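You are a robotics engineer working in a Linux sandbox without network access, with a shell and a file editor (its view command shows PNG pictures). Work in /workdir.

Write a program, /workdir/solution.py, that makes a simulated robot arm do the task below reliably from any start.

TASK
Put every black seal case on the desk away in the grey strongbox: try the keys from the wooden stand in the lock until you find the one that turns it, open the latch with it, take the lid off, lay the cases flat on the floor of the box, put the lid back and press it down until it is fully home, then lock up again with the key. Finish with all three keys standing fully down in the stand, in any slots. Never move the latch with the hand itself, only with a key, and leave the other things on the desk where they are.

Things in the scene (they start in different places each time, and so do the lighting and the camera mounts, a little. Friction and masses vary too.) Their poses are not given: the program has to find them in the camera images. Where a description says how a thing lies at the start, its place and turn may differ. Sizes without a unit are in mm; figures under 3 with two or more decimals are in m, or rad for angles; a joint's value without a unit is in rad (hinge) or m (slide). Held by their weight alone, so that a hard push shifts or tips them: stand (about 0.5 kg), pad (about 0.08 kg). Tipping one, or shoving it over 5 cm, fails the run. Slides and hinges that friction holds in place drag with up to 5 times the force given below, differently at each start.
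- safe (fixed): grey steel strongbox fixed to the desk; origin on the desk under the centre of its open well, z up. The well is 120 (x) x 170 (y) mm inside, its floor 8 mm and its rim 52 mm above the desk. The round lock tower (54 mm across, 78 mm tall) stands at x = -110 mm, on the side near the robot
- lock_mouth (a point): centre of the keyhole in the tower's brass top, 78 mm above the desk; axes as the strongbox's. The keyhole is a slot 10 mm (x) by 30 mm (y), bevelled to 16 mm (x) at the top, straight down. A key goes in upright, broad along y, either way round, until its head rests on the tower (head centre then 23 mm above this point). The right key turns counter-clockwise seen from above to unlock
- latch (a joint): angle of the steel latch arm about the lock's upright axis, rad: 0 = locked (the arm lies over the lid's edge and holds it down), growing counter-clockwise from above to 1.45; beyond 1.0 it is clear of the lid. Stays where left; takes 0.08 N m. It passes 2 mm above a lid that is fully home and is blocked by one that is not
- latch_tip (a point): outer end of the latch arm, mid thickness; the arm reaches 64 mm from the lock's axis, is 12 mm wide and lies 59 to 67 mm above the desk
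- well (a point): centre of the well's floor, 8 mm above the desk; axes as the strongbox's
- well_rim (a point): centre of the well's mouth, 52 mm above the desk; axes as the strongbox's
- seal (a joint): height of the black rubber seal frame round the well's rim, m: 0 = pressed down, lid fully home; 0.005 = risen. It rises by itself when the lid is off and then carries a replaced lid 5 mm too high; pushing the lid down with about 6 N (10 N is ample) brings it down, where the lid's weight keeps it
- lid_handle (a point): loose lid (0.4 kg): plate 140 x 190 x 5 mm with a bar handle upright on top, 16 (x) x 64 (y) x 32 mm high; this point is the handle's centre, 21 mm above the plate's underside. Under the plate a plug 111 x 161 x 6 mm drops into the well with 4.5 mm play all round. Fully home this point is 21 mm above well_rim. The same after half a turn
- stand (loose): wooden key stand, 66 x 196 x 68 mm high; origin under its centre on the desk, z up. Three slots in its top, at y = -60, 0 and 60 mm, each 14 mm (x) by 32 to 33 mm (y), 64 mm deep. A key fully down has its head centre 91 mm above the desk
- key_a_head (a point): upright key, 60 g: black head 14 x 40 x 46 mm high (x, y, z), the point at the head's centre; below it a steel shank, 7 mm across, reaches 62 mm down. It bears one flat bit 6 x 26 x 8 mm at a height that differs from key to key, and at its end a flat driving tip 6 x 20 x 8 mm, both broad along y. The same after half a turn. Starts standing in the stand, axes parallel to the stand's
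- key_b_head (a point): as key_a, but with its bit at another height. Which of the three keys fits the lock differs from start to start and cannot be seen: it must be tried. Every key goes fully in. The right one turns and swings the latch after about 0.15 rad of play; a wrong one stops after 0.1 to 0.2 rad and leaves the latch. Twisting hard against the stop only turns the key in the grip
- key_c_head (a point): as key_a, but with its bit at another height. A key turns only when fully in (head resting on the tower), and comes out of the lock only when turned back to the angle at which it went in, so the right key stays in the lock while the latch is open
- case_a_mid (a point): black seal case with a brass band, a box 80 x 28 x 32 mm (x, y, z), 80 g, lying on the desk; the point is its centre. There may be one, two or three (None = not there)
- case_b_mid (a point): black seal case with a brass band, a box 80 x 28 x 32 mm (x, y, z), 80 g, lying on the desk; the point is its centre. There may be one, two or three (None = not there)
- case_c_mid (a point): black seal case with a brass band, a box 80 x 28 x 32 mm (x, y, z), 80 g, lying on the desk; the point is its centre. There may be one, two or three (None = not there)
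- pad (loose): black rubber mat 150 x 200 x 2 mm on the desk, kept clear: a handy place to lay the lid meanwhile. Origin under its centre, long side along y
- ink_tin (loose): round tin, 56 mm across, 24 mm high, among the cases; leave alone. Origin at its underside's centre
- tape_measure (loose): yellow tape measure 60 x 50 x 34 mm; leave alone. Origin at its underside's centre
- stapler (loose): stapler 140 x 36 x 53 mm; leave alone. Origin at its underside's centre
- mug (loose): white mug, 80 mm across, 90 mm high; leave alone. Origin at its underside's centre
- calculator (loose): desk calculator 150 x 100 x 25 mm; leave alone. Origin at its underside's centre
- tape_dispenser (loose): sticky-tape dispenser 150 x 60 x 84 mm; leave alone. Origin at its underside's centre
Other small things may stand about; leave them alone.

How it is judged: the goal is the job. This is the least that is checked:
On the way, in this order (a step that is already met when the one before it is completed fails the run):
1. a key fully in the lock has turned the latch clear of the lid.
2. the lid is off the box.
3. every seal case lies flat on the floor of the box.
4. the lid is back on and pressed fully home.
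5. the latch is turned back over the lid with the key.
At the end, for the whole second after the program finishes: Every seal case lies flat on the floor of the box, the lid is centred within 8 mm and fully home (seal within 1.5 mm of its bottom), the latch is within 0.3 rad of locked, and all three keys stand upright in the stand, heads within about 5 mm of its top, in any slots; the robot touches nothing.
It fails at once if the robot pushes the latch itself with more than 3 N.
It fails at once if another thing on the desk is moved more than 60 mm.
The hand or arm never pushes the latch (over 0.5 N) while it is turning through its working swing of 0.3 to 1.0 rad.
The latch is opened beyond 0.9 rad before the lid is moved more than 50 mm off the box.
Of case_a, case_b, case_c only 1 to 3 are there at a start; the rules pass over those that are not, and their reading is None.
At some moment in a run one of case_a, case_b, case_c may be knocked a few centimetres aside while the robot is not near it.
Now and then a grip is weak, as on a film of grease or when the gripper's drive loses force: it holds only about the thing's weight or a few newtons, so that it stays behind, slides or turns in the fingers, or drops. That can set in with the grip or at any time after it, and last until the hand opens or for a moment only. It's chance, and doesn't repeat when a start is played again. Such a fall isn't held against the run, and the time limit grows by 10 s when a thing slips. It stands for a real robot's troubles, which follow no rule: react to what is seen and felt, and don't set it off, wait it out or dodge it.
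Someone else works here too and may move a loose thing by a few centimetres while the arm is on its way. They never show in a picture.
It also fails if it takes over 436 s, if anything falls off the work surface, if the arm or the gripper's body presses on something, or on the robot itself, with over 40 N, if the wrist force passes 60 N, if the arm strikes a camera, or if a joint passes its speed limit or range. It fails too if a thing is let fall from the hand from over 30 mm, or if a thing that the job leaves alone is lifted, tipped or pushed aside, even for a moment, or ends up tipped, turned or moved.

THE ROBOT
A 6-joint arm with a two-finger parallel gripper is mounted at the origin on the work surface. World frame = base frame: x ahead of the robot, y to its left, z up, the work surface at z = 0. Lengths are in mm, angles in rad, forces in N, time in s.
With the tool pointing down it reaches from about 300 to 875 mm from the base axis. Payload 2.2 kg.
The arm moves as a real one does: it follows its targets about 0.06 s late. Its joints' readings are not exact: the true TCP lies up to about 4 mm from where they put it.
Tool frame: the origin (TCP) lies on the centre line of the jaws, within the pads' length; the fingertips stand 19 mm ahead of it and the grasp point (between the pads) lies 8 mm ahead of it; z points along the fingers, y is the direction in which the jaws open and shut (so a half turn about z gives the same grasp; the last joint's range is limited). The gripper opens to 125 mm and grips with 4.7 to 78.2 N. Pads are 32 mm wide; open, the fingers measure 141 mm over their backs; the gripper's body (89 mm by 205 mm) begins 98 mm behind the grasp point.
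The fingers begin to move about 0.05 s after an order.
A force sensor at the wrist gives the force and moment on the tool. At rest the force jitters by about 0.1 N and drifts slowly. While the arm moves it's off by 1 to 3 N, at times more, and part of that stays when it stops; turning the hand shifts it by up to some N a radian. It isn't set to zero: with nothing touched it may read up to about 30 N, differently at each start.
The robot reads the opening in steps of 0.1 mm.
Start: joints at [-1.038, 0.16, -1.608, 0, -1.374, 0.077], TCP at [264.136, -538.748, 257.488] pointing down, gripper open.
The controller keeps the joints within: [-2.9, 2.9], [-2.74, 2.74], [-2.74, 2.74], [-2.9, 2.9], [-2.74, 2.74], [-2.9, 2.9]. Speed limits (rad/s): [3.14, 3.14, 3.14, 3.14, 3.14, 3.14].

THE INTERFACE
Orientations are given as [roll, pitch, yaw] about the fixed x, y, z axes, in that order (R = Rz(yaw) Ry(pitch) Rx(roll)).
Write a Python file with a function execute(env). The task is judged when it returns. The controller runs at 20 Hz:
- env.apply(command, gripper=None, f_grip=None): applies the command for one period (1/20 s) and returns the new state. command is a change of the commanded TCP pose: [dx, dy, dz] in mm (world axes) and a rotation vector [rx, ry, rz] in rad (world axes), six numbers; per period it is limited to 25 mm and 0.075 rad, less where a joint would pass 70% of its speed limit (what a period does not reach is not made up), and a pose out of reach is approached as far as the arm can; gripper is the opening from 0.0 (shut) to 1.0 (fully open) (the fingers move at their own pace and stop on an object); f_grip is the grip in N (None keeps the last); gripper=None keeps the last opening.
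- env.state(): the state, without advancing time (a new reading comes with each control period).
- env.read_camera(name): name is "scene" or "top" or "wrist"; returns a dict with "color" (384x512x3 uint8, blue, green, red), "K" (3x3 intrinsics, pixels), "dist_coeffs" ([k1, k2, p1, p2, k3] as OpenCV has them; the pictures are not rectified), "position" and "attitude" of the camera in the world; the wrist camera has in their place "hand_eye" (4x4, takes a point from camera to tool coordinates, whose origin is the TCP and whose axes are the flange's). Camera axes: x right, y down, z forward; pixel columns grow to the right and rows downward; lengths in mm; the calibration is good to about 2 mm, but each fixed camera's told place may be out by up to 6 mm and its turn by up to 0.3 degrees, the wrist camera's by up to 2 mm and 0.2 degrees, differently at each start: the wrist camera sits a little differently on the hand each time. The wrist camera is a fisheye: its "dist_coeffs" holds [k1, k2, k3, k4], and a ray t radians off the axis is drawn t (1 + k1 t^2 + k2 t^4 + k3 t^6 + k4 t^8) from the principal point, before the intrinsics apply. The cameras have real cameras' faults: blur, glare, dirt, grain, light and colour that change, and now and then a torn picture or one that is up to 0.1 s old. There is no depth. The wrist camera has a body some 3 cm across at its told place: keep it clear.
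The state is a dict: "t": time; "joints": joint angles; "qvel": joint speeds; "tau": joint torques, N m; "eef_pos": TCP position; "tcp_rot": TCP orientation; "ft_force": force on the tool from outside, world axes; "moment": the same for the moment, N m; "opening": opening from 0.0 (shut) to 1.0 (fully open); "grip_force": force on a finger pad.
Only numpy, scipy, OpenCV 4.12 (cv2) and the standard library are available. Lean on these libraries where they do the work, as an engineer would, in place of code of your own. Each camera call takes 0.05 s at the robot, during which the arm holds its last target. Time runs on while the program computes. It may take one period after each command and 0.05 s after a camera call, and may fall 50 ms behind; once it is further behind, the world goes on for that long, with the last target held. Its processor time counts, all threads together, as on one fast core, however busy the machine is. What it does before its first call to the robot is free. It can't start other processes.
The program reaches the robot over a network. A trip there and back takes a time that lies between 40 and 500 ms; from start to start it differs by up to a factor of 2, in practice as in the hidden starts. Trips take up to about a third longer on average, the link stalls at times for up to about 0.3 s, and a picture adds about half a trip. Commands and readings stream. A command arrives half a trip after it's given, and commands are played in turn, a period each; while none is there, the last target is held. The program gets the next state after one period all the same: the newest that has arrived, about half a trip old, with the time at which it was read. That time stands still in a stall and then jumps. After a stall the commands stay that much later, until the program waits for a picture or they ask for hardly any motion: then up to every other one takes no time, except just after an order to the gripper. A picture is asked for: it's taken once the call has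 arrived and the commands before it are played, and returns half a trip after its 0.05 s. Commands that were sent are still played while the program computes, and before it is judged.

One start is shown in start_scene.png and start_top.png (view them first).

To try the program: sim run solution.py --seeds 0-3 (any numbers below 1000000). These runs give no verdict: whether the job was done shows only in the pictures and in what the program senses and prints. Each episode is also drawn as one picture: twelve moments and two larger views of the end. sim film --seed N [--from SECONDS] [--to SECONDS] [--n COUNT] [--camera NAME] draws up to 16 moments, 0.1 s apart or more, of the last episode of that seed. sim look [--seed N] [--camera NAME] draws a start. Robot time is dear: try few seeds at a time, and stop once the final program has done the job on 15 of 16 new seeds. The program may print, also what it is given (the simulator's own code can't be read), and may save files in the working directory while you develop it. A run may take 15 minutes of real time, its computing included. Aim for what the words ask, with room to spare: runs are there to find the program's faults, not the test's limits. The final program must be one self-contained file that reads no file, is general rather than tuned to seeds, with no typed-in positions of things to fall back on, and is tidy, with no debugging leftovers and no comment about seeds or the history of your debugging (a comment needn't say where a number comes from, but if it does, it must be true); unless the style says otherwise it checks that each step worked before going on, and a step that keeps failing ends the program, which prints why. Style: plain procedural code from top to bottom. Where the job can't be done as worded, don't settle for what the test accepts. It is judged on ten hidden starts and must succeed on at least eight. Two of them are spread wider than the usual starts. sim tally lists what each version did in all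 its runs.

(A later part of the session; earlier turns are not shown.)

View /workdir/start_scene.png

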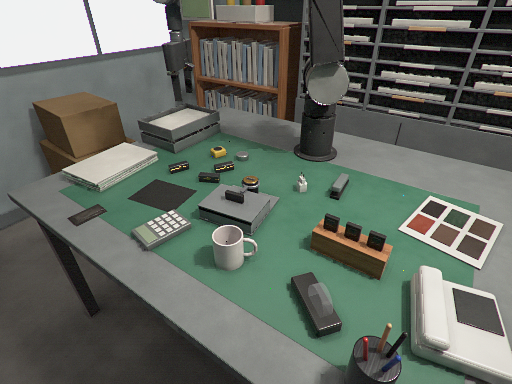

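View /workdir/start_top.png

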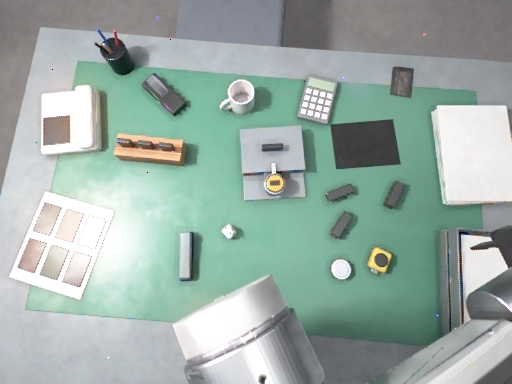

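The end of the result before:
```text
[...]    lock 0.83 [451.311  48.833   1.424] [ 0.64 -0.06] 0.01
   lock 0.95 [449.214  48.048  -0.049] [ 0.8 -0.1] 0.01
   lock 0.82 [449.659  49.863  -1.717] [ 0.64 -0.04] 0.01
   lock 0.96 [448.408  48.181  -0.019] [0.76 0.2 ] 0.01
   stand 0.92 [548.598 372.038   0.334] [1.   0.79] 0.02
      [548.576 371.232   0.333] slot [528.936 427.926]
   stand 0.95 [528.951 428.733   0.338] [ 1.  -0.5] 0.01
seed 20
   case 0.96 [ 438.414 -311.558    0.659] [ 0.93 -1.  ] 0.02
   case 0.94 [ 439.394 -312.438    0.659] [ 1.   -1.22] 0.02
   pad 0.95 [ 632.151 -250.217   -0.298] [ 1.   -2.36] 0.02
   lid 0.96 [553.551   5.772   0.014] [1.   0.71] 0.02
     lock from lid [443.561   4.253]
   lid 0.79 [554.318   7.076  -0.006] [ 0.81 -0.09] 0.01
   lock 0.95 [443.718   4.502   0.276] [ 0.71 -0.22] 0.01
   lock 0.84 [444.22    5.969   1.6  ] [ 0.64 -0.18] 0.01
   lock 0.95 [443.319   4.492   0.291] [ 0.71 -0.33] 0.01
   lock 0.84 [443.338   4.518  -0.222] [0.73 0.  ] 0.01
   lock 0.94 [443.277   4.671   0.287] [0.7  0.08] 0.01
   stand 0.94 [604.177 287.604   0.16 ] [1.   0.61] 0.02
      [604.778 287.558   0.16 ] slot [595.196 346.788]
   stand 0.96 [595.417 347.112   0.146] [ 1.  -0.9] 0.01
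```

```bash
cd /workdir; cat vis.py > probe4.py; cat >> probe4.py <<'E'
import pickle
def execute(env):
    np.set_printoptions(precision=2,suppress=True,linewidth=200)
    cs=[env.read_camera('top') for i in range(2)]
    v=top_view(cs); C=np.array([520.,0]); A=np.arange(-np.pi/2,np.pi/2,.1)
    st=search(v,redness,[(0,0,72,204,1)],(56,122),50,C,520,A,4,1,150)[0][0]
    sf=search(v,safe_feat,SAFE,(145,110),65,C,320,A,4,2,150)[0][0]
    sf[:2]+=rot2(sf[2])@[20,0]
    p=np.array([264.136, -538.748, 257.488]); yaw0=-1.115
    log=[];pics=[];tagname=['']
    def step(d,dy,**k):
        nonlocal p,yaw0
        p=p+d;yaw0+=dy; s=env.apply(np.r_[d,0,0,dy],**k); log.append((tagname[0],p.copy(),yaw0,s)); return s
    def hold(n,**k):
        for i in range(n): s=step(np.zeros(3),0,**k)
        return s
    def move(q,yaw,v=18,w=.06,settle=8):
        d=np.array(q)-p; dy=yaw-yaw0
        n=int(max(np.linalg.norm(d)/v,abs(dy)/w,6)*1.5)
        u=np.linspace(0,1,n+1); u=u*u*(3-2*u)
        for k in np.diff(u): step(d*k,dy*k)
        if settle: hold(settle)
    bias=np.zeros(2)
    def shot():
        c=[env.read_camera('wrist') for i in range(2)]; s=env.state(); pics.append((tagname[0],c,s))
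        v=wrist_view(c,s); v['pos'][:2]-=rot2(yaw0)@bias; return v
    def look(xy,z,yaw,off=83):
        move(np.r_[xy-rot2(yaw)@[off,10],z],yaw); return shot()
    Y=np.arange(-.3,.31,.05)
    def find(v,p0,feat,shapes,th,ol,z,yaws,res=1.5,r=45):
        (q,sc),=search(v,feat,shapes,th,z,p0[:2],r,p0[2]+np.array(yaws),res)
        r=fit_outline(v,feat,ol,z,q); print(round(float(sc),2),r); return r[0]
    ol=rect_outline(140,190); ol=ol[ol[:,2]>-.5]
    lid=find(look(sf[:2],140,sf[2]),sf,redness,[(-30,0,200,190,1)],(85,110),ol,57,Y,3)
    Ly=lid[2]; lock=np.r_[lid[:2]+rot2(Ly)@[-110,0],Ly]
    L=[find(look(lock[:2],140,Ly+a),lock,warmth,[(0,0,52,None,1),(0,0,16,30,0)],(34,34),disc_outline(52),78,[0])[:2] for a in (-np.pi/2,np.pi/2)]
    lock=(L[0]+L[1])/2; bias=rot2(-Ly-np.pi/2)@(L[1]-L[0])/2; print('bias',bias)
    move(np.r_[p[:2],170],Ly,settle=0)
    st=find(look(st[:2],170,st[2]),st,redness,[(0,0,66,196,1)],(45,110),rect_outline(66,196),68,Y,2)
    def down(z,v,lim):
        f0=hold(3)['ft_force'][2]
        while p[2]>z:
            s=step(np.array([0,0,-v]),0)
            if s['ft_force'][2]-f0>lim: break
        s=hold(12); print(tagname[0],'cmd',p,'at',s['eef_pos'],'F',s['ft_force'][2]-f0)
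        return s
    for k,sy in enumerate((-60,0)):
        slot=np.r_[st[:2]+rot2(st[2])@[0,sy],st[2]]
        tagname[0]='pick%d'%k
        key=find(look(slot[:2],150,st[2]),slot,lambda im:-warmth(im),[(0,0,14,40,1)],(16,28),rect_outline(14,40),114,Y,1,12)
        hold(1,gripper=50/125); move(np.r_[key[:2],150],key[2]); down(101,1.5,8); 
        pics.append(('sc',[env.read_camera('scene')],None))
        s=hold(15,gripper=0,f_grip=30); print('open',s['opening']*125,s['grip_force']);shot()
        move(np.r_[key[:2],225],key[2],v=8);shot()
        move(np.r_[lock,225],Ly); move(np.r_[lock,182],Ly); shot()
        tagname[0]='ins%d'%k
        s=down(125,1,8); s=down(100,.4,8); shot()
        if p[2]>118: break
        move(np.r_[lock,s['eef_pos'][2]+.2],Ly)
        tagname[0]='turn%d'%k
        for i in range(35): step(np.zeros(3),.01)
        hold(10); shot()
        for i in range(35): step(np.zeros(3),-.01)
        hold(10); shot()
        tagname[0]='out%d'%k
        f0=hold(1)['ft_force'][2]
        for i in range(20):
            s=step(np.array([0,0,.5]),0)
            if s['ft_force'][2]-f0<-10: print('stuck');break
        else:
            move(np.r_[lock,225],Ly,v=5); look(st[:2],225,st[2]); move(np.r_[key[:2],225],key[2]);move(np.r_[key[:2],172],key[2])
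            tagname[0]='back%d'%k
            down(115,1,8);down(90,.4,8); hold(12,gripper=50/125); move(np.r_[key[:2],160],key[2])
            continue
        break
    tag='%d'%(abs(cs[0]['position'][0])*1000); print('TAG',tag)
    pickle.dump((log,pics),open('d/k_%s.pkl'%tag,'wb'))
E
sim run probe4.py --seeds 6,8 > o.txt; cat o.txt; python3 - <<'E'
import re,os
t=open('/workdir/o.txt').read()
for s,tag in re.findall(r'seed (\d+): ran.*?TAG (\d+)',t,re.S): os.rename(f'/workdir/d/k_{tag}.pkl',f'/workdir/d/k{s}.pkl')
E
```

```text
seed 6: ran (107.03 s, 0.23 s of it while the program computed)
  peaks (forces smoothed over 0.04 s; joint_speed as a share of its limit): {'wrist_N': 28.66, 'joint_speed': 0.43}; upsets: ['case_a knocked at 21.8 s']
  printed:
    0.97 (array([563.29,  -4.42,  -0.06]), np.float64(0.9806451612903225), np.float64(0.7342823764225703))
    0.95 (array([452.38,   2.86,  -0.06]), np.float64(1.0), np.float64(0.12128442470254702))
    0.95 (array([454.72,   4.43,  -0.06]), np.float64(1.0), np.float64(-0.10593245830644535))
    bias [ 0.85 -1.12]
    0.91 (array([595.29, 249.76,   0.21]), np.float64(0.9712643678160919), np.float64(0.906126091608513))
    0.97 (array([608.09, 191.64,   0.21]), np.float64(1.0), np.float64(-0.5289378585413518))
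    pick0 cmd [608.09 191.64 100.5 ] at [607.74 191.52  99.96] F -0.11332118865888985
    open 39.7672744721689 29.99361276626587
    ins0 cmd [453.55   3.65 124.  ] at [453.19   3.64 123.6 ] F -0.28784606325224105
    ins0 cmd [453.55   3.65 105.6 ] at [454.06   3.71 109.96] F 27.973051220019908
    back0 cmd [608.09 191.64 115.  ] at [607.89 191.48 114.64] F -0.07978949680982517
    back0 cmd [608.09 191.64  95.4 ] at [608.56 191.68 100.12] F 21.804403014075046
    0.97 (array([595.74, 249.47,   0.21]), np.float64(0.9117647058823529), np.float64(-0.6019797130228278))
    pick1 cmd [595.74 249.47 100.5 ] at [595.39 249.36  99.96] F -1.386198269901717
    open 39.7672744721689 29.989861249923706
    ins1 cmd [453.55   3.65 125.  ] at [453.19   3.55 124.6 ] F -0.02753044913798175
    ins1 cmd [453.55   3.65 115.  ] at [452.99   3.56 114.39] F 0.18852216897360496
    back1 cmd [595.74 249.47 114.  ] at [595.71 249.54 116.43] F 0.46039419567526507
    back1 cmd [595.74 249.47  95.2 ] at [596.15 249.71 100.11] F 22.067824789509977
    TAG 263032
seed 8: ran (101.32 s, 0.23 s of it while the program computed)
  peaks (forces smoothed over 0.04 s; joint_speed as a share of its limit): {'wrist_N': 20.77, 'joint_speed': 0.44}; upsets: ['case_c knocked at 17.2 s']
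  printed:
    0.95 (array([554.81,  47.77,   0.14]), np.float64(1.0), np.float64(0.6891356613196747))
    0.94 (array([446.12,  32.1 ,   0.14]), np.float64(0.9433962264150944), np.float64(-0.03728484793732721))
    0.94 (array([446.57,  32.92,   0.14]), np.float64(0.9433962264150944), np.float64(-0.11001005789164872))
    bias [ 0.37 -0.28]
    0.93 (array([561.98, 306.04,  -0.39]), np.float64(0.9770114942528736), np.float64(0.8437990951216136))
    0.96 (array([539.5 , 251.36,  -0.4 ]), np.float64(1.0), np.float64(-0.8387539216398924))
    pick0 cmd [539.5  251.36 100.5 ] at [539.31 251.47 100.16] F 0.05049054124221719
    open 39.7672744721689 29.97367948293686
    ins0 cmd [446.34  32.51 125.  ] at [446.28  32.57 124.82] F 0.00639279126179737
    ins0 cmd [446.34  32.51 106.6 ] at [447.59  32.48 110.01] F 20.718624475347426
    back0 cmd [539.5  251.36 115.  ] at [539.43 251.3  114.77] F -0.4237639973245262
    back0 cmd [539.5  251.36  96.6 ] at [539.88 251.41 100.05] F 18.557647181903825
    0.98 (array([562.28, 306.43,  -0.39]), np.float64(1.0), np.float64(-0.5957800417313377))
    pick1 cmd [562.28 306.43 100.5 ] at [562.04 306.49 100.11] F 0.2838595689492074
    open 39.7672744721689 29.970907866954803
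    ins1 cmd [446.34  32.51 125.  ] at [446.27  32.58 124.81] F 0.05129079697472072
    ins1 cmd [446.34  32.51 106.6 ] at [447.73  32.64 109.95] F 20.395128441685067
    back1 cmd [562.28 306.43 115.  ] at [562.21 306.3  114.74] F 0.053694377834686335
    back1 cmd [562.28 306.43  96.6 ] at [562.72 306.51 100.12] F 16.98899037495473
    TAG 257865
seed 6 drawn, picture: /workdir/pics/film_33_6.png
seed 8 drawn, picture: /workdir/pics/film_33_8.png
2 run
```

```bash
cd /workdir; cat > pl.py <<'E'
import pickle,numpy as np,cv2
np.set_printoptions(precision=3,suppress=True,linewidth=200)
for s in (6,8):
  log,pics=pickle.load(open(f'd/k{s}.pkl','rb'))
  for T in ('turn0','turn1'):
    L=[l for l in log if l[0]==T]; print(s,T)
    if not L: continue
    y0=L[0][2]-.01; s0=L[0][3]
    for t,p,y,st in L[::3]: print(round(st['t'],2),'cmd %.3f meas %.3f'%(y-y0,st['tcp_rot'][2]-y0),'Mz %.2f tau %.2f'%(st['moment'][2]-s0['moment'][2],st['tau'][5]),'open %.1f'%(st['opening']*125),'g %.1f'%st['grip_force'],st['ft_force']-s0['ft_force'])
log,pics=pickle.load(open(f'd/k6.pkl','rb'))
L=[l for l in log if l[0]=='ins1'];
for t,p,y,st in L[-50:]: print(round(st['t'],2),p,st['eef_pos'],st['ft_force'])
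log,pics=pickle.load(open(f'd/k8.pkl','rb'))
im=[c[0]['color'] for t,c,s in pics[4:16]]
cv2.imwrite('m.png',np.vstack([np.hstack(im[i:i+4]) for i in (0,4,8)]))
E
python3 pl.py
```

View /workdir/m.png

```text
6 turn0
40.48 cmd 0.010 meas 0.000 Mz 0.00 tau 0.10 open 39.8 g 30.0 [0. 0. 0.]
40.63 cmd 0.040 meas 0.000 Mz 0.01 tau 0.11 open 39.8 g 30.0 [ 0.125  0.104 -0.214]
40.78 cmd 0.070 meas 0.000 Mz 0.00 tau -0.06 open 39.8 g 30.0 [ 0.281  0.108 -0.28 ]
40.93 cmd 0.100 meas 0.023 Mz -0.04 tau -0.20 open 39.8 g 30.0 [ 0.88  -0.245 -0.65 ]
41.08 cmd 0.130 meas 0.053 Mz -0.04 tau -0.20 open 39.8 g 30.0 [ 0.908 -0.016 -0.933]
41.23 cmd 0.160 meas 0.082 Mz -0.04 tau -0.22 open 39.8 g 30.0 [ 0.99  -0.512 -0.64 ]
41.38 cmd 0.190 meas 0.112 Mz -0.05 tau -0.22 open 39.8 g 30.0 [ 0.415 -0.445  0.197]
41.53 cmd 0.220 meas 0.142 Mz -0.05 tau -0.23 open 39.8 g 30.0 [ 0.234 -0.908  0.172]
41.68 cmd 0.250 meas 0.172 Mz -0.04 tau -0.23 open 39.8 g 30.0 [ 0.079 -1.14   1.043]
41.83 cmd 0.280 meas 0.201 Mz -0.12 tau -0.34 open 39.8 g 30.0 [-0.149 -1.053  1.197]
41.98 cmd 0.310 meas 0.231 Mz -0.13 tau -0.34 open 39.8 g 30.0 [-0.556 -0.95   0.914]
42.13 cmd 0.340 meas 0.261 Mz -0.11 tau -0.33 open 39.8 g 30.0 [-0.533 -0.97   1.038]
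42.28 cmd 0.350 meas 0.291 Mz -0.10 tau -0.33 open 39.8 g 30.0 [-0.239 -0.677  0.487]
42.43 cmd 0.350 meas 0.321 Mz -0.08 tau -0.33 open 39.8 g 30.0 [-0.201 -1.122  1.024]
42.58 cmd 0.350 meas 0.346 Mz -0.06 tau -0.29 open 39.8 g 30.0 [-0.265 -1.101  0.401]
43.8 cmd 0.340 meas 0.348 Mz -0.07 tau -0.31 open 39.8 g 30.0 [-0.191 -0.909  0.958]
43.95 cmd 0.310 meas 0.348 Mz -0.07 tau -0.32 open 39.8 g 30.0 [-0.275 -1.125  0.837]
44.1 cmd 0.280 meas 0.348 Mz -0.07 tau 0.03 open 39.8 g 30.0 [ 0.    -1.053  0.894]
44.25 cmd 0.250 meas 0.325 Mz 0.09 tau 0.17 open 39.8 g 30.0 [-0.198 -0.532  0.88 ]
44.4 cmd 0.220 meas 0.295 Mz 0.10 tau 0.18 open 39.8 g 30.0 [-0.285 -0.305  0.769]
44.55 cmd 0.190 meas 0.267 Mz 0.09 tau 0.19 open 39.8 g 30.0 [-0.156 -0.048  0.223]
44.7 cmd 0.160 meas 0.237 Mz 0.08 tau 0.20 open 39.8 g 30.0 [ 0.531 -0.185 -0.672]
44.85 cmd 0.130 meas 0.207 Mz 0.07 tau 0.19 open 39.8 g 30.0 [ 1.532 -0.445 -1.242]
45.0 cmd 0.100 meas 0.177 Mz 0.05 tau 0.19 open 39.8 g 30.0 [ 1.395 -0.067 -1.37 ]
45.15 cmd 0.070 meas 0.147 Mz 0.04 tau 0.19 open 39.8 g 30.0 [ 1.814  0.162 -1.242]
45.3 cmd 0.040 meas 0.117 Mz 0.04 tau 0.19 open 39.8 g 30.0 [ 1.833  0.035 -1.665]
45.45 cmd 0.010 meas 0.087 Mz 0.04 tau 0.20 open 39.8 g 30.0 [ 1.767  0.266 -1.769]
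45.6 cmd -0.000 meas 0.057 Mz 0.06 tau 0.21 open 39.8 g 30.0 [ 1.254  0.432 -0.613]
45.75 cmd -0.000 meas 0.027 Mz 0.05 tau 0.21 open 39.8 g 30.0 [ 0.727  0.71  -0.148]
45.9 cmd -0.000 meas 0.003 Mz 0.04 tau 0.19 open 39.8 g 30.0 [0.464 0.479 0.056]
6 turn1
83.56 cmd 0.010 meas -0.000 Mz 0.00 tau -0.06 open 39.8 g 30.0 [0. 0. 0.]
83.7 cmd 0.040 meas -0.000 Mz -0.01 tau -0.03 open 39.8 g 30.0 [-0.288 -0.216  0.061]
83.86 cmd 0.070 meas -0.000 Mz 0.01 tau -0.16 open 39.8 g 30.0 [-0.439 -0.075  0.38 ]
84.01 cmd 0.100 meas 0.024 Mz 0.01 tau -0.15 open 39.8 g 30.0 [-0.444 -0.671  0.701]
84.16 cmd 0.130 meas 0.054 Mz 0.02 tau -0.15 open 39.8 g 30.0 [-0.42  -0.414  0.819]
84.31 cmd 0.160 meas 0.083 Mz -0.01 tau -0.18 open 39.8 g 30.0 [-0.119 -0.335  0.646]
84.46 cmd 0.190 meas 0.113 Mz -0.01 tau -0.19 open 39.8 g 30.0 [-0.678 -0.362  0.923]
84.61 cmd 0.220 meas 0.143 Mz -0.02 tau -0.21 open 39.8 g 30.0 [-1.017 -0.17   0.764]
84.76 cmd 0.250 meas 0.173 Mz -0.02 tau -0.22 open 39.8 g 30.0 [-2.171 -0.166  1.039]
84.91 cmd 0.280 meas 0.202 Mz -0.22 tau -0.42 open 39.8 g 30.0 [-1.93  -0.658  0.685]
85.06 cmd 0.310 meas 0.230 Mz -0.49 tau -0.70 open 39.8 g 30.0 [-1.922 -0.528  0.976]
85.21 cmd 0.340 meas 0.259 Mz -0.84 tau -1.06 open 39.8 g 30.0 [-2.289 -0.793  0.536]
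85.36 cmd 0.350 meas 0.290 Mz -0.99 tau -1.23 open 39.8 g 30.0 [-1.949 -1.499 -0.227]
85.51 cmd 0.350 meas 0.319 Mz -1.30 tau -1.54 open 39.8 g 30.0 [-1.997 -1.855 -1.328]
85.66 cmd 0.350 meas 0.345 Mz -1.36 tau -1.63 open 39.9 g 30.0 [-1.692 -0.82  -3.557]
86.87 cmd 0.340 meas 0.350 Mz -1.40 tau -1.67 open 39.9 g 30.0 [-1.599  0.442 -7.797]
87.02 cmd 0.310 meas 0.350 Mz -1.40 tau -1.67 open 39.9 g 30.0 [-1.119  0.387 -9.361]
87.17 cmd 0.280 meas 0.350 Mz -1.42 tau -1.28 open 39.9 g 30.0 [ -0.954   0.491 -10.403]
87.32 cmd 0.250 meas 0.329 Mz -0.93 tau -0.81 open 39.8 g 30.0 [ -0.617   0.871 -12.603]
87.47 cmd 0.220 meas 0.301 Mz -0.59 tau -0.49 open 39.8 g 30.0 [ -0.777   1.269 -13.378]
87.62 cmd 0.190 meas 0.271 Mz -0.42 tau -0.31 open 39.8 g 30.0 [ -0.32    0.658 -13.997]
87.77 cmd 0.160 meas 0.241 Mz -0.29 tau -0.17 open 39.8 g 30.0 [-2.761  0.694 -5.59 ]
87.92 cmd 0.130 meas 0.211 Mz -0.10 tau 0.02 open 39.8 g 30.0 [-3.658  1.255 -2.366]
88.07 cmd 0.100 meas 0.181 Mz -0.03 tau 0.11 open 39.8 g 30.0 [-3.588  0.744 -0.55 ]
88.22 cmd 0.070 meas 0.151 Mz -0.03 tau 0.12 open 39.8 g 30.0 [-2.853  1.336 -0.065]
88.37 cmd 0.040 meas 0.119 Mz -0.04 tau 0.11 open 39.8 g 30.0 [-2.909  0.681 -0.377]
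88.52 cmd 0.010 meas 0.089 Mz -0.02 tau 0.15 open 39.8 g 30.0 [-2.985  1.455 -0.129]
88.67 cmd -0.000 meas 0.059 Mz 0.03 tau 0.20 open 39.8 g 30.0 [-2.807  0.009  1.122]
88.82 cmd -0.000 meas 0.027 Mz 0.02 tau 0.20 open 39.8 g 30.0 [-2.172 -0.165  1.009]
88.97 cmd -0.000 meas 0.002 Mz 0.02 tau 0.17 open 39.8 g 30.0 [-2.088 -0.294  1.05 ]
8 turn0
37.35 cmd 0.010 meas -0.000 Mz 0.00 tau 0.13 open 39.8 g 30.0 [0. 0. 0.]
37.5 cmd 0.040 meas -0.000 Mz -0.00 tau 0.11 open 39.8 g 30.0 [-0.073  0.039 -0.046]
37.65 cmd 0.070 meas 0.016 Mz -0.01 tau -0.19 open 39.8 g 30.0 [-0.396 -0.013 -0.135]
37.8 cmd 0.100 meas 0.045 Mz -0.02 tau -0.21 open 39.8 g 30.0 [-0.082 -0.433 -0.082]
37.95 cmd 0.130 meas 0.075 Mz -0.03 tau -0.23 open 39.8 g 30.0 [-0.503 -0.025  0.203]
38.1 cmd 0.160 meas 0.105 Mz -0.04 tau -0.23 open 39.8 g 30.0 [-0.162 -0.281  0.811]
38.25 cmd 0.190 meas 0.135 Mz -0.05 tau -0.24 open 39.8 g 30.0 [-0.969 -0.362  1.216]
38.4 cmd 0.220 meas 0.165 Mz -0.11 tau -0.29 open 39.8 g 30.0 [-0.945 -0.866  1.784]
38.55 cmd 0.250 meas 0.191 Mz -0.40 tau -0.62 open 39.8 g 30.0 [-0.882 -0.462  1.332]
38.7 cmd 0.280 meas 0.216 Mz -0.86 tau -1.06 open 39.8 g 30.0 [-1.319 -1.058  1.6  ]
38.85 cmd 0.310 meas 0.243 Mz -1.16 tau -1.37 open 39.8 g 30.0 [-1.125 -1.148  2.056]
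39.0 cmd 0.340 meas 0.271 Mz -1.35 tau -1.56 open 39.8 g 30.0 [-1.569 -1.607  1.941]
39.15 cmd 0.350 meas 0.300 Mz -1.41 tau -1.54 open 39.9 g 30.0 [-1.878 -1.18   2.249]
39.3 cmd 0.350 meas 0.329 Mz -1.37 tau -1.47 open 40.0 g 30.0 [-0.416 -1.506  0.332]
39.45 cmd 0.350 meas 0.333 Mz -1.44 tau -1.62 open 40.0 g 30.0 [-0.53  -0.726  0.268]
40.32 cmd 0.340 meas 0.333 Mz -1.43 tau -1.63 open 40.0 g 30.0 [-0.304 -0.764  0.147]
40.47 cmd 0.310 meas 0.333 Mz -1.43 tau -1.62 open 40.0 g 30.0 [-0.229 -0.77   0.174]
40.62 cmd 0.280 meas 0.321 Mz -1.02 tau -0.88 open 39.9 g 30.0 [-0.557 -1.327  0.394]
40.77 cmd 0.250 meas 0.296 Mz -0.60 tau -0.46 open 39.9 g 30.0 [-0.388 -0.589  0.147]
40.91 cmd 0.220 meas 0.271 Mz -0.33 tau -0.19 open 39.9 g 30.0 [-0.635 -0.148  0.144]
41.07 cmd 0.190 meas 0.242 Mz -0.12 tau 0.03 open 39.9 g 30.0 [-0.873 -0.111  0.659]
41.22 cmd 0.160 meas 0.213 Mz 0.01 tau 0.16 open 39.9 g 30.0 [-0.74  -0.145  0.115]
41.37 cmd 0.130 meas 0.184 Mz 0.04 tau 0.20 open 39.9 g 30.0 [-0.883 -0.096  0.087]
41.52 cmd 0.100 meas 0.153 Mz 0.06 tau 0.19 open 39.9 g 30.0 [-0.647  0.011 -0.17 ]
41.67 cmd 0.070 meas 0.123 Mz 0.05 tau 0.19 open 39.9 g 30.0 [-0.491  0.447  0.377]
41.82 cmd 0.040 meas 0.093 Mz 0.04 tau 0.18 open 39.9 g 30.0 [-0.098 -0.075 -0.878]
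41.97 cmd 0.010 meas 0.063 Mz 0.05 tau 0.17 open 39.9 g 30.0 [ 0.738  0.255 -1.067]
42.12 cmd -0.000 meas 0.033 Mz 0.05 tau 0.16 open 39.9 g 30.0 [ 0.239  0.188 -1.75 ]
42.27 cmd -0.000 meas 0.004 Mz 0.03 tau 0.12 open 39.9 g 30.0 [ 0.439  0.392 -1.731]
42.42 cmd -0.000 meas -0.000 Mz 0.04 tau 0.15 open 39.9 g 30.0 [ 0.658 -0.137 -2.28 ]
8 turn1
78.78 cmd 0.010 meas 0.000 Mz 0.00 tau 0.11 open 39.8 g 30.0 [0. 0. 0.]
78.92 cmd 0.040 meas 0.000 Mz -0.00 tau 0.12 open 39.8 g 30.0 [ 0.005 -0.008  0.408]
79.08 cmd 0.070 meas 0.016 Mz -0.02 tau -0.19 open 39.8 g 30.0 [ 0.018 -0.246  1.02 ]
79.22 cmd 0.100 meas 0.046 Mz -0.03 tau -0.19 open 39.8 g 30.0 [-0.353 -0.594  0.442]
79.38 cmd 0.130 meas 0.076 Mz -0.04 tau -0.20 open 39.8 g 30.0 [-0.091 -0.342  0.841]
79.53 cmd 0.160 meas 0.106 Mz -0.03 tau -0.20 open 39.8 g 30.0 [0.215 0.069 0.585]
79.67 cmd 0.190 meas 0.136 Mz -0.04 tau -0.22 open 39.8 g 30.0 [-0.061 -0.243  1.03 ]
79.83 cmd 0.220 meas 0.166 Mz -0.05 tau -0.23 open 39.8 g 30.0 [-0.271 -0.81   1.172]
79.97 cmd 0.250 meas 0.195 Mz -0.05 tau -0.24 open 39.8 g 30.0 [-0.411 -0.437  1.425]
80.12 cmd 0.280 meas 0.225 Mz -0.07 tau -0.24 open 39.8 g 30.0 [-0.861 -0.275  1.969]
80.28 cmd 0.310 meas 0.254 Mz -0.22 tau -0.39 open 39.8 g 30.0 [-0.28  -0.86   2.001]
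80.42 cmd 0.340 meas 0.281 Mz -0.43 tau -0.61 open 39.8 g 30.0 [-0.852 -0.56   2.303]
80.58 cmd 0.350 meas 0.311 Mz -0.42 tau -0.60 open 39.8 g 30.0 [-0.196 -0.984  1.692]
80.72 cmd 0.350 meas 0.340 Mz -0.41 tau -0.53 open 39.8 g 30.0 [-0.573 -0.788  1.904]
80.88 cmd 0.350 meas 0.344 Mz -0.41 tau -0.58 open 39.8 g 30.0 [-0.832 -0.955  1.915]
81.75 cmd 0.340 meas 0.345 Mz -0.43 tau -0.58 open 39.8 g 30.0 [-0.653 -0.638  2.096]
81.9 cmd 0.310 meas 0.345 Mz -0.42 tau -0.58 open 39.8 g 30.0 [-0.708 -0.738  1.959]
82.05 cmd 0.280 meas 0.331 Mz -0.19 tau -0.03 open 39.8 g 29.9 [-1.636 -1.631  2.563]
82.2 cmd 0.250 meas 0.303 Mz -0.03 tau 0.12 open 39.8 g 29.9 [-1.62  -0.503  2.775]
82.35 cmd 0.220 meas 0.274 Mz 0.03 tau 0.20 open 39.8 g 30.0 [-1.158 -0.945  2.485]
82.5 cmd 0.190 meas 0.244 Mz 0.04 tau 0.20 open 39.8 g 30.0 [-0.997 -0.455  1.954]
82.65 cmd 0.160 meas 0.214 Mz 0.03 tau 0.20 open 39.8 g 30.0 [-0.693 -0.883  1.902]
82.8 cmd 0.130 meas 0.184 Mz 0.04 tau 0.21 open 39.8 g 30.0 [-0.961 -0.657  1.668]
82.95 cmd 0.100 meas 0.154 Mz 0.05 tau 0.20 open 39.8 g 30.0 [-1.185 -0.291  1.201]
83.1 cmd 0.070 meas 0.124 Mz 0.03 tau 0.20 open 39.8 g 30.0 [-0.773 -0.095  1.283]
83.25 cmd 0.040 meas 0.094 Mz 0.02 tau 0.20 open 39.8 g 30.0 [-0.962  0.073  1.319]
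83.4 cmd 0.010 meas 0.064 Mz 0.04 tau 0.20 open 39.8 g 30.0 [-0.861 -0.072  2.03 ]
83.55 cmd -0.000 meas 0.034 Mz 0.04 tau 0.20 open 39.8 g 30.0 [-0.817 -0.129  1.46 ]
83.7 cmd -0.000 meas 0.005 Mz 0.03 tau 0.15 open 39.8 g 30.0 [-1.387 -0.566  1.282]
83.85 cmd -0.000 meas 0.001 Mz 0.05 tau 0.18 open 39.8 g 30.0 [-1.283 -0.231  1.083]
80.01 [453.552   3.646 123.   ] [453.235   3.543 124.632] [-5.764 13.409  0.667]
80.06 [453.552   3.646 122.6  ] [453.38    3.549 124.735] [-5.683 13.418  0.993]
80.11 [453.552   3.646 122.2  ] [453.382   3.554 124.743] [-5.563 13.059  0.923]
80.16 [453.552   3.646 121.8  ] [453.311   3.552 124.655] [-6.078 13.297  0.887]
80.21 [453.552   3.646 121.4  ] [453.646   3.589 124.652] [-5.866 13.104  0.955]
80.26 [453.552   3.646 121.   ] [454.118   3.629 124.74 ] [-5.422 13.339  1.156]
80.31 [453.552   3.646 120.6  ] [454.111   3.647 124.517] [-5.976 13.322  1.126]
80.36 [453.552   3.646 120.2  ] [454.081   3.632 123.994] [-6.118 13.378  1.22 ]
80.41 [453.552   3.646 119.8  ] [454.044   3.63  123.42 ] [-5.647 13.074  1.026]
80.46 [453.552   3.646 119.4  ] [453.995   3.617 122.893] [-5.692 13.399  0.941]
80.51 [453.552   3.646 119.   ] [453.895   3.61  122.386] [-6.253 13.684  0.99 ]
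80.56 [453.552   3.646 118.6  ] [453.798   3.6   121.886] [-5.96  13.471  0.73 ]
80.61 [453.552   3.646 118.2  ] [453.731   3.593 121.414] [-5.836 13.431  0.913]
80.66 [453.552   3.646 117.8  ] [453.694   3.588 120.966] [-5.728 13.443  0.841]
80.71 [453.552   3.646 117.4  ] [453.665   3.584 120.538] [-5.489 13.224  0.88 ]
80.76 [453.552   3.646 117.   ] [453.646   3.579 120.117] [-5.701 13.053  0.893]
80.81 [453.552   3.646 116.6  ] [453.712   3.566 119.88 ] [-6.094 13.061  2.791]
80.86 [453.552   3.646 116.2  ] [453.821   3.567 119.778] [-6.41  13.143  4.603]
80.91 [453.552   3.646 115.8  ] [453.921   3.555 119.636] [-6.617 13.245  6.494]
80.96 [453.552   3.646 115.4  ] [454.024   3.547 119.499] [-7.067 13.566  8.589]
81.01 [453.552   3.646 115.   ] [454.116   3.538 119.371] [-7.505 13.376 10.406]
81.06 [453.552   3.646 115.   ] [454.211   3.532 119.269] [-7.792 13.375 12.236]
81.11 [453.552   3.646 115.   ] [454.309   3.529 119.176] [-8.069 13.415 13.37 ]
81.16 [453.552   3.646 115.   ] [454.388   3.521 119.083] [-8.63  13.458 15.348]
81.21 [453.552   3.646 115.   ] [454.438   3.515 118.987] [-9.117 13.476 16.824]
81.26 [453.552   3.646 115.   ] [454.478   3.517 118.888] [-9.774 13.622 18.488]
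81.31 [453.552   3.646 115.   ] [454.522   3.509 118.791] [-10.214  13.505  20.706]
81.36 [453.552   3.646 115.   ] [453.481   3.66  116.104] [-6.949 13.707  0.074]
81.41 [453.552   3.646 115.   ] [452.602   3.514 114.092] [-6.177 13.618 -1.074]
81.46 [453.552   3.646 115.   ] [453.058   3.579 114.458] [-5.83  13.195  1.218]
81.51 [453.552   3.646 115.   ] [453.007   3.563 114.429] [-6.017 13.104  1.123]
81.56 [453.552   3.646 115.   ] [452.839   3.531 114.129] [-5.842 13.367  0.559]
81.61 [453.552   3.646 115.   ] [452.99    3.557 114.387] [-6.326 12.904  1.073]
82.71 [453.552   3.646 114.986] [453.215   3.593 114.831] [-7.069 13.467  0.645]
82.76 [453.552   3.646 114.948] [453.225   3.595 114.852] [-6.92  13.074  0.724]
82.81 [453.552   3.646 114.893] [453.23    3.596 114.872] [-7.121 13.431  0.664]
82.86 [453.552   3.646 114.828] [453.235   3.596 114.885] [-7.356 13.44   0.505]
82.91 [453.552   3.646 114.759] [453.248   3.6   114.903] [-7.01  13.189  0.527]
82.96 [453.552   3.646 114.694] [453.25    3.597 114.909] [-6.93  13.26   0.614]
83.01 [453.552   3.646 114.639] [453.255   3.6   114.921] [-7.17  13.255  0.455]
83.06 [453.552   3.646 114.601] [453.256   3.598 114.92 ] [-7.217 13.163  0.383]
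83.11 [453.552   3.646 114.587] [453.258   3.604 114.923] [-6.973 13.304  0.666]
83.16 [453.552   3.646 114.587] [453.256   3.598 114.923] [-6.889 13.059  0.519]
83.21 [453.552   3.646 114.587] [453.26    3.6   114.922] [-7.109 13.19   0.449]
83.26 [453.552   3.646 114.587] [453.256   3.602 114.92 ] [-7.094 13.281  0.546]
83.31 [453.552   3.646 114.587] [453.258   3.6   114.921] [-7.23  13.163  0.477]
83.36 [453.552   3.646 114.587] [453.253   3.599 114.92 ] [-7.012 13.239  0.754]
83.41 [453.552   3.646 114.587] [453.255   3.599 114.921] [-7.121 13.233  0.617]
83.45 [453.552   3.646 114.587] [453.246   3.595 114.915] [-7.118 13.247  0.618]
83.51 [453.552   3.646 114.587] [453.261   3.603 114.929] [-7.134 13.312  0.453]
```

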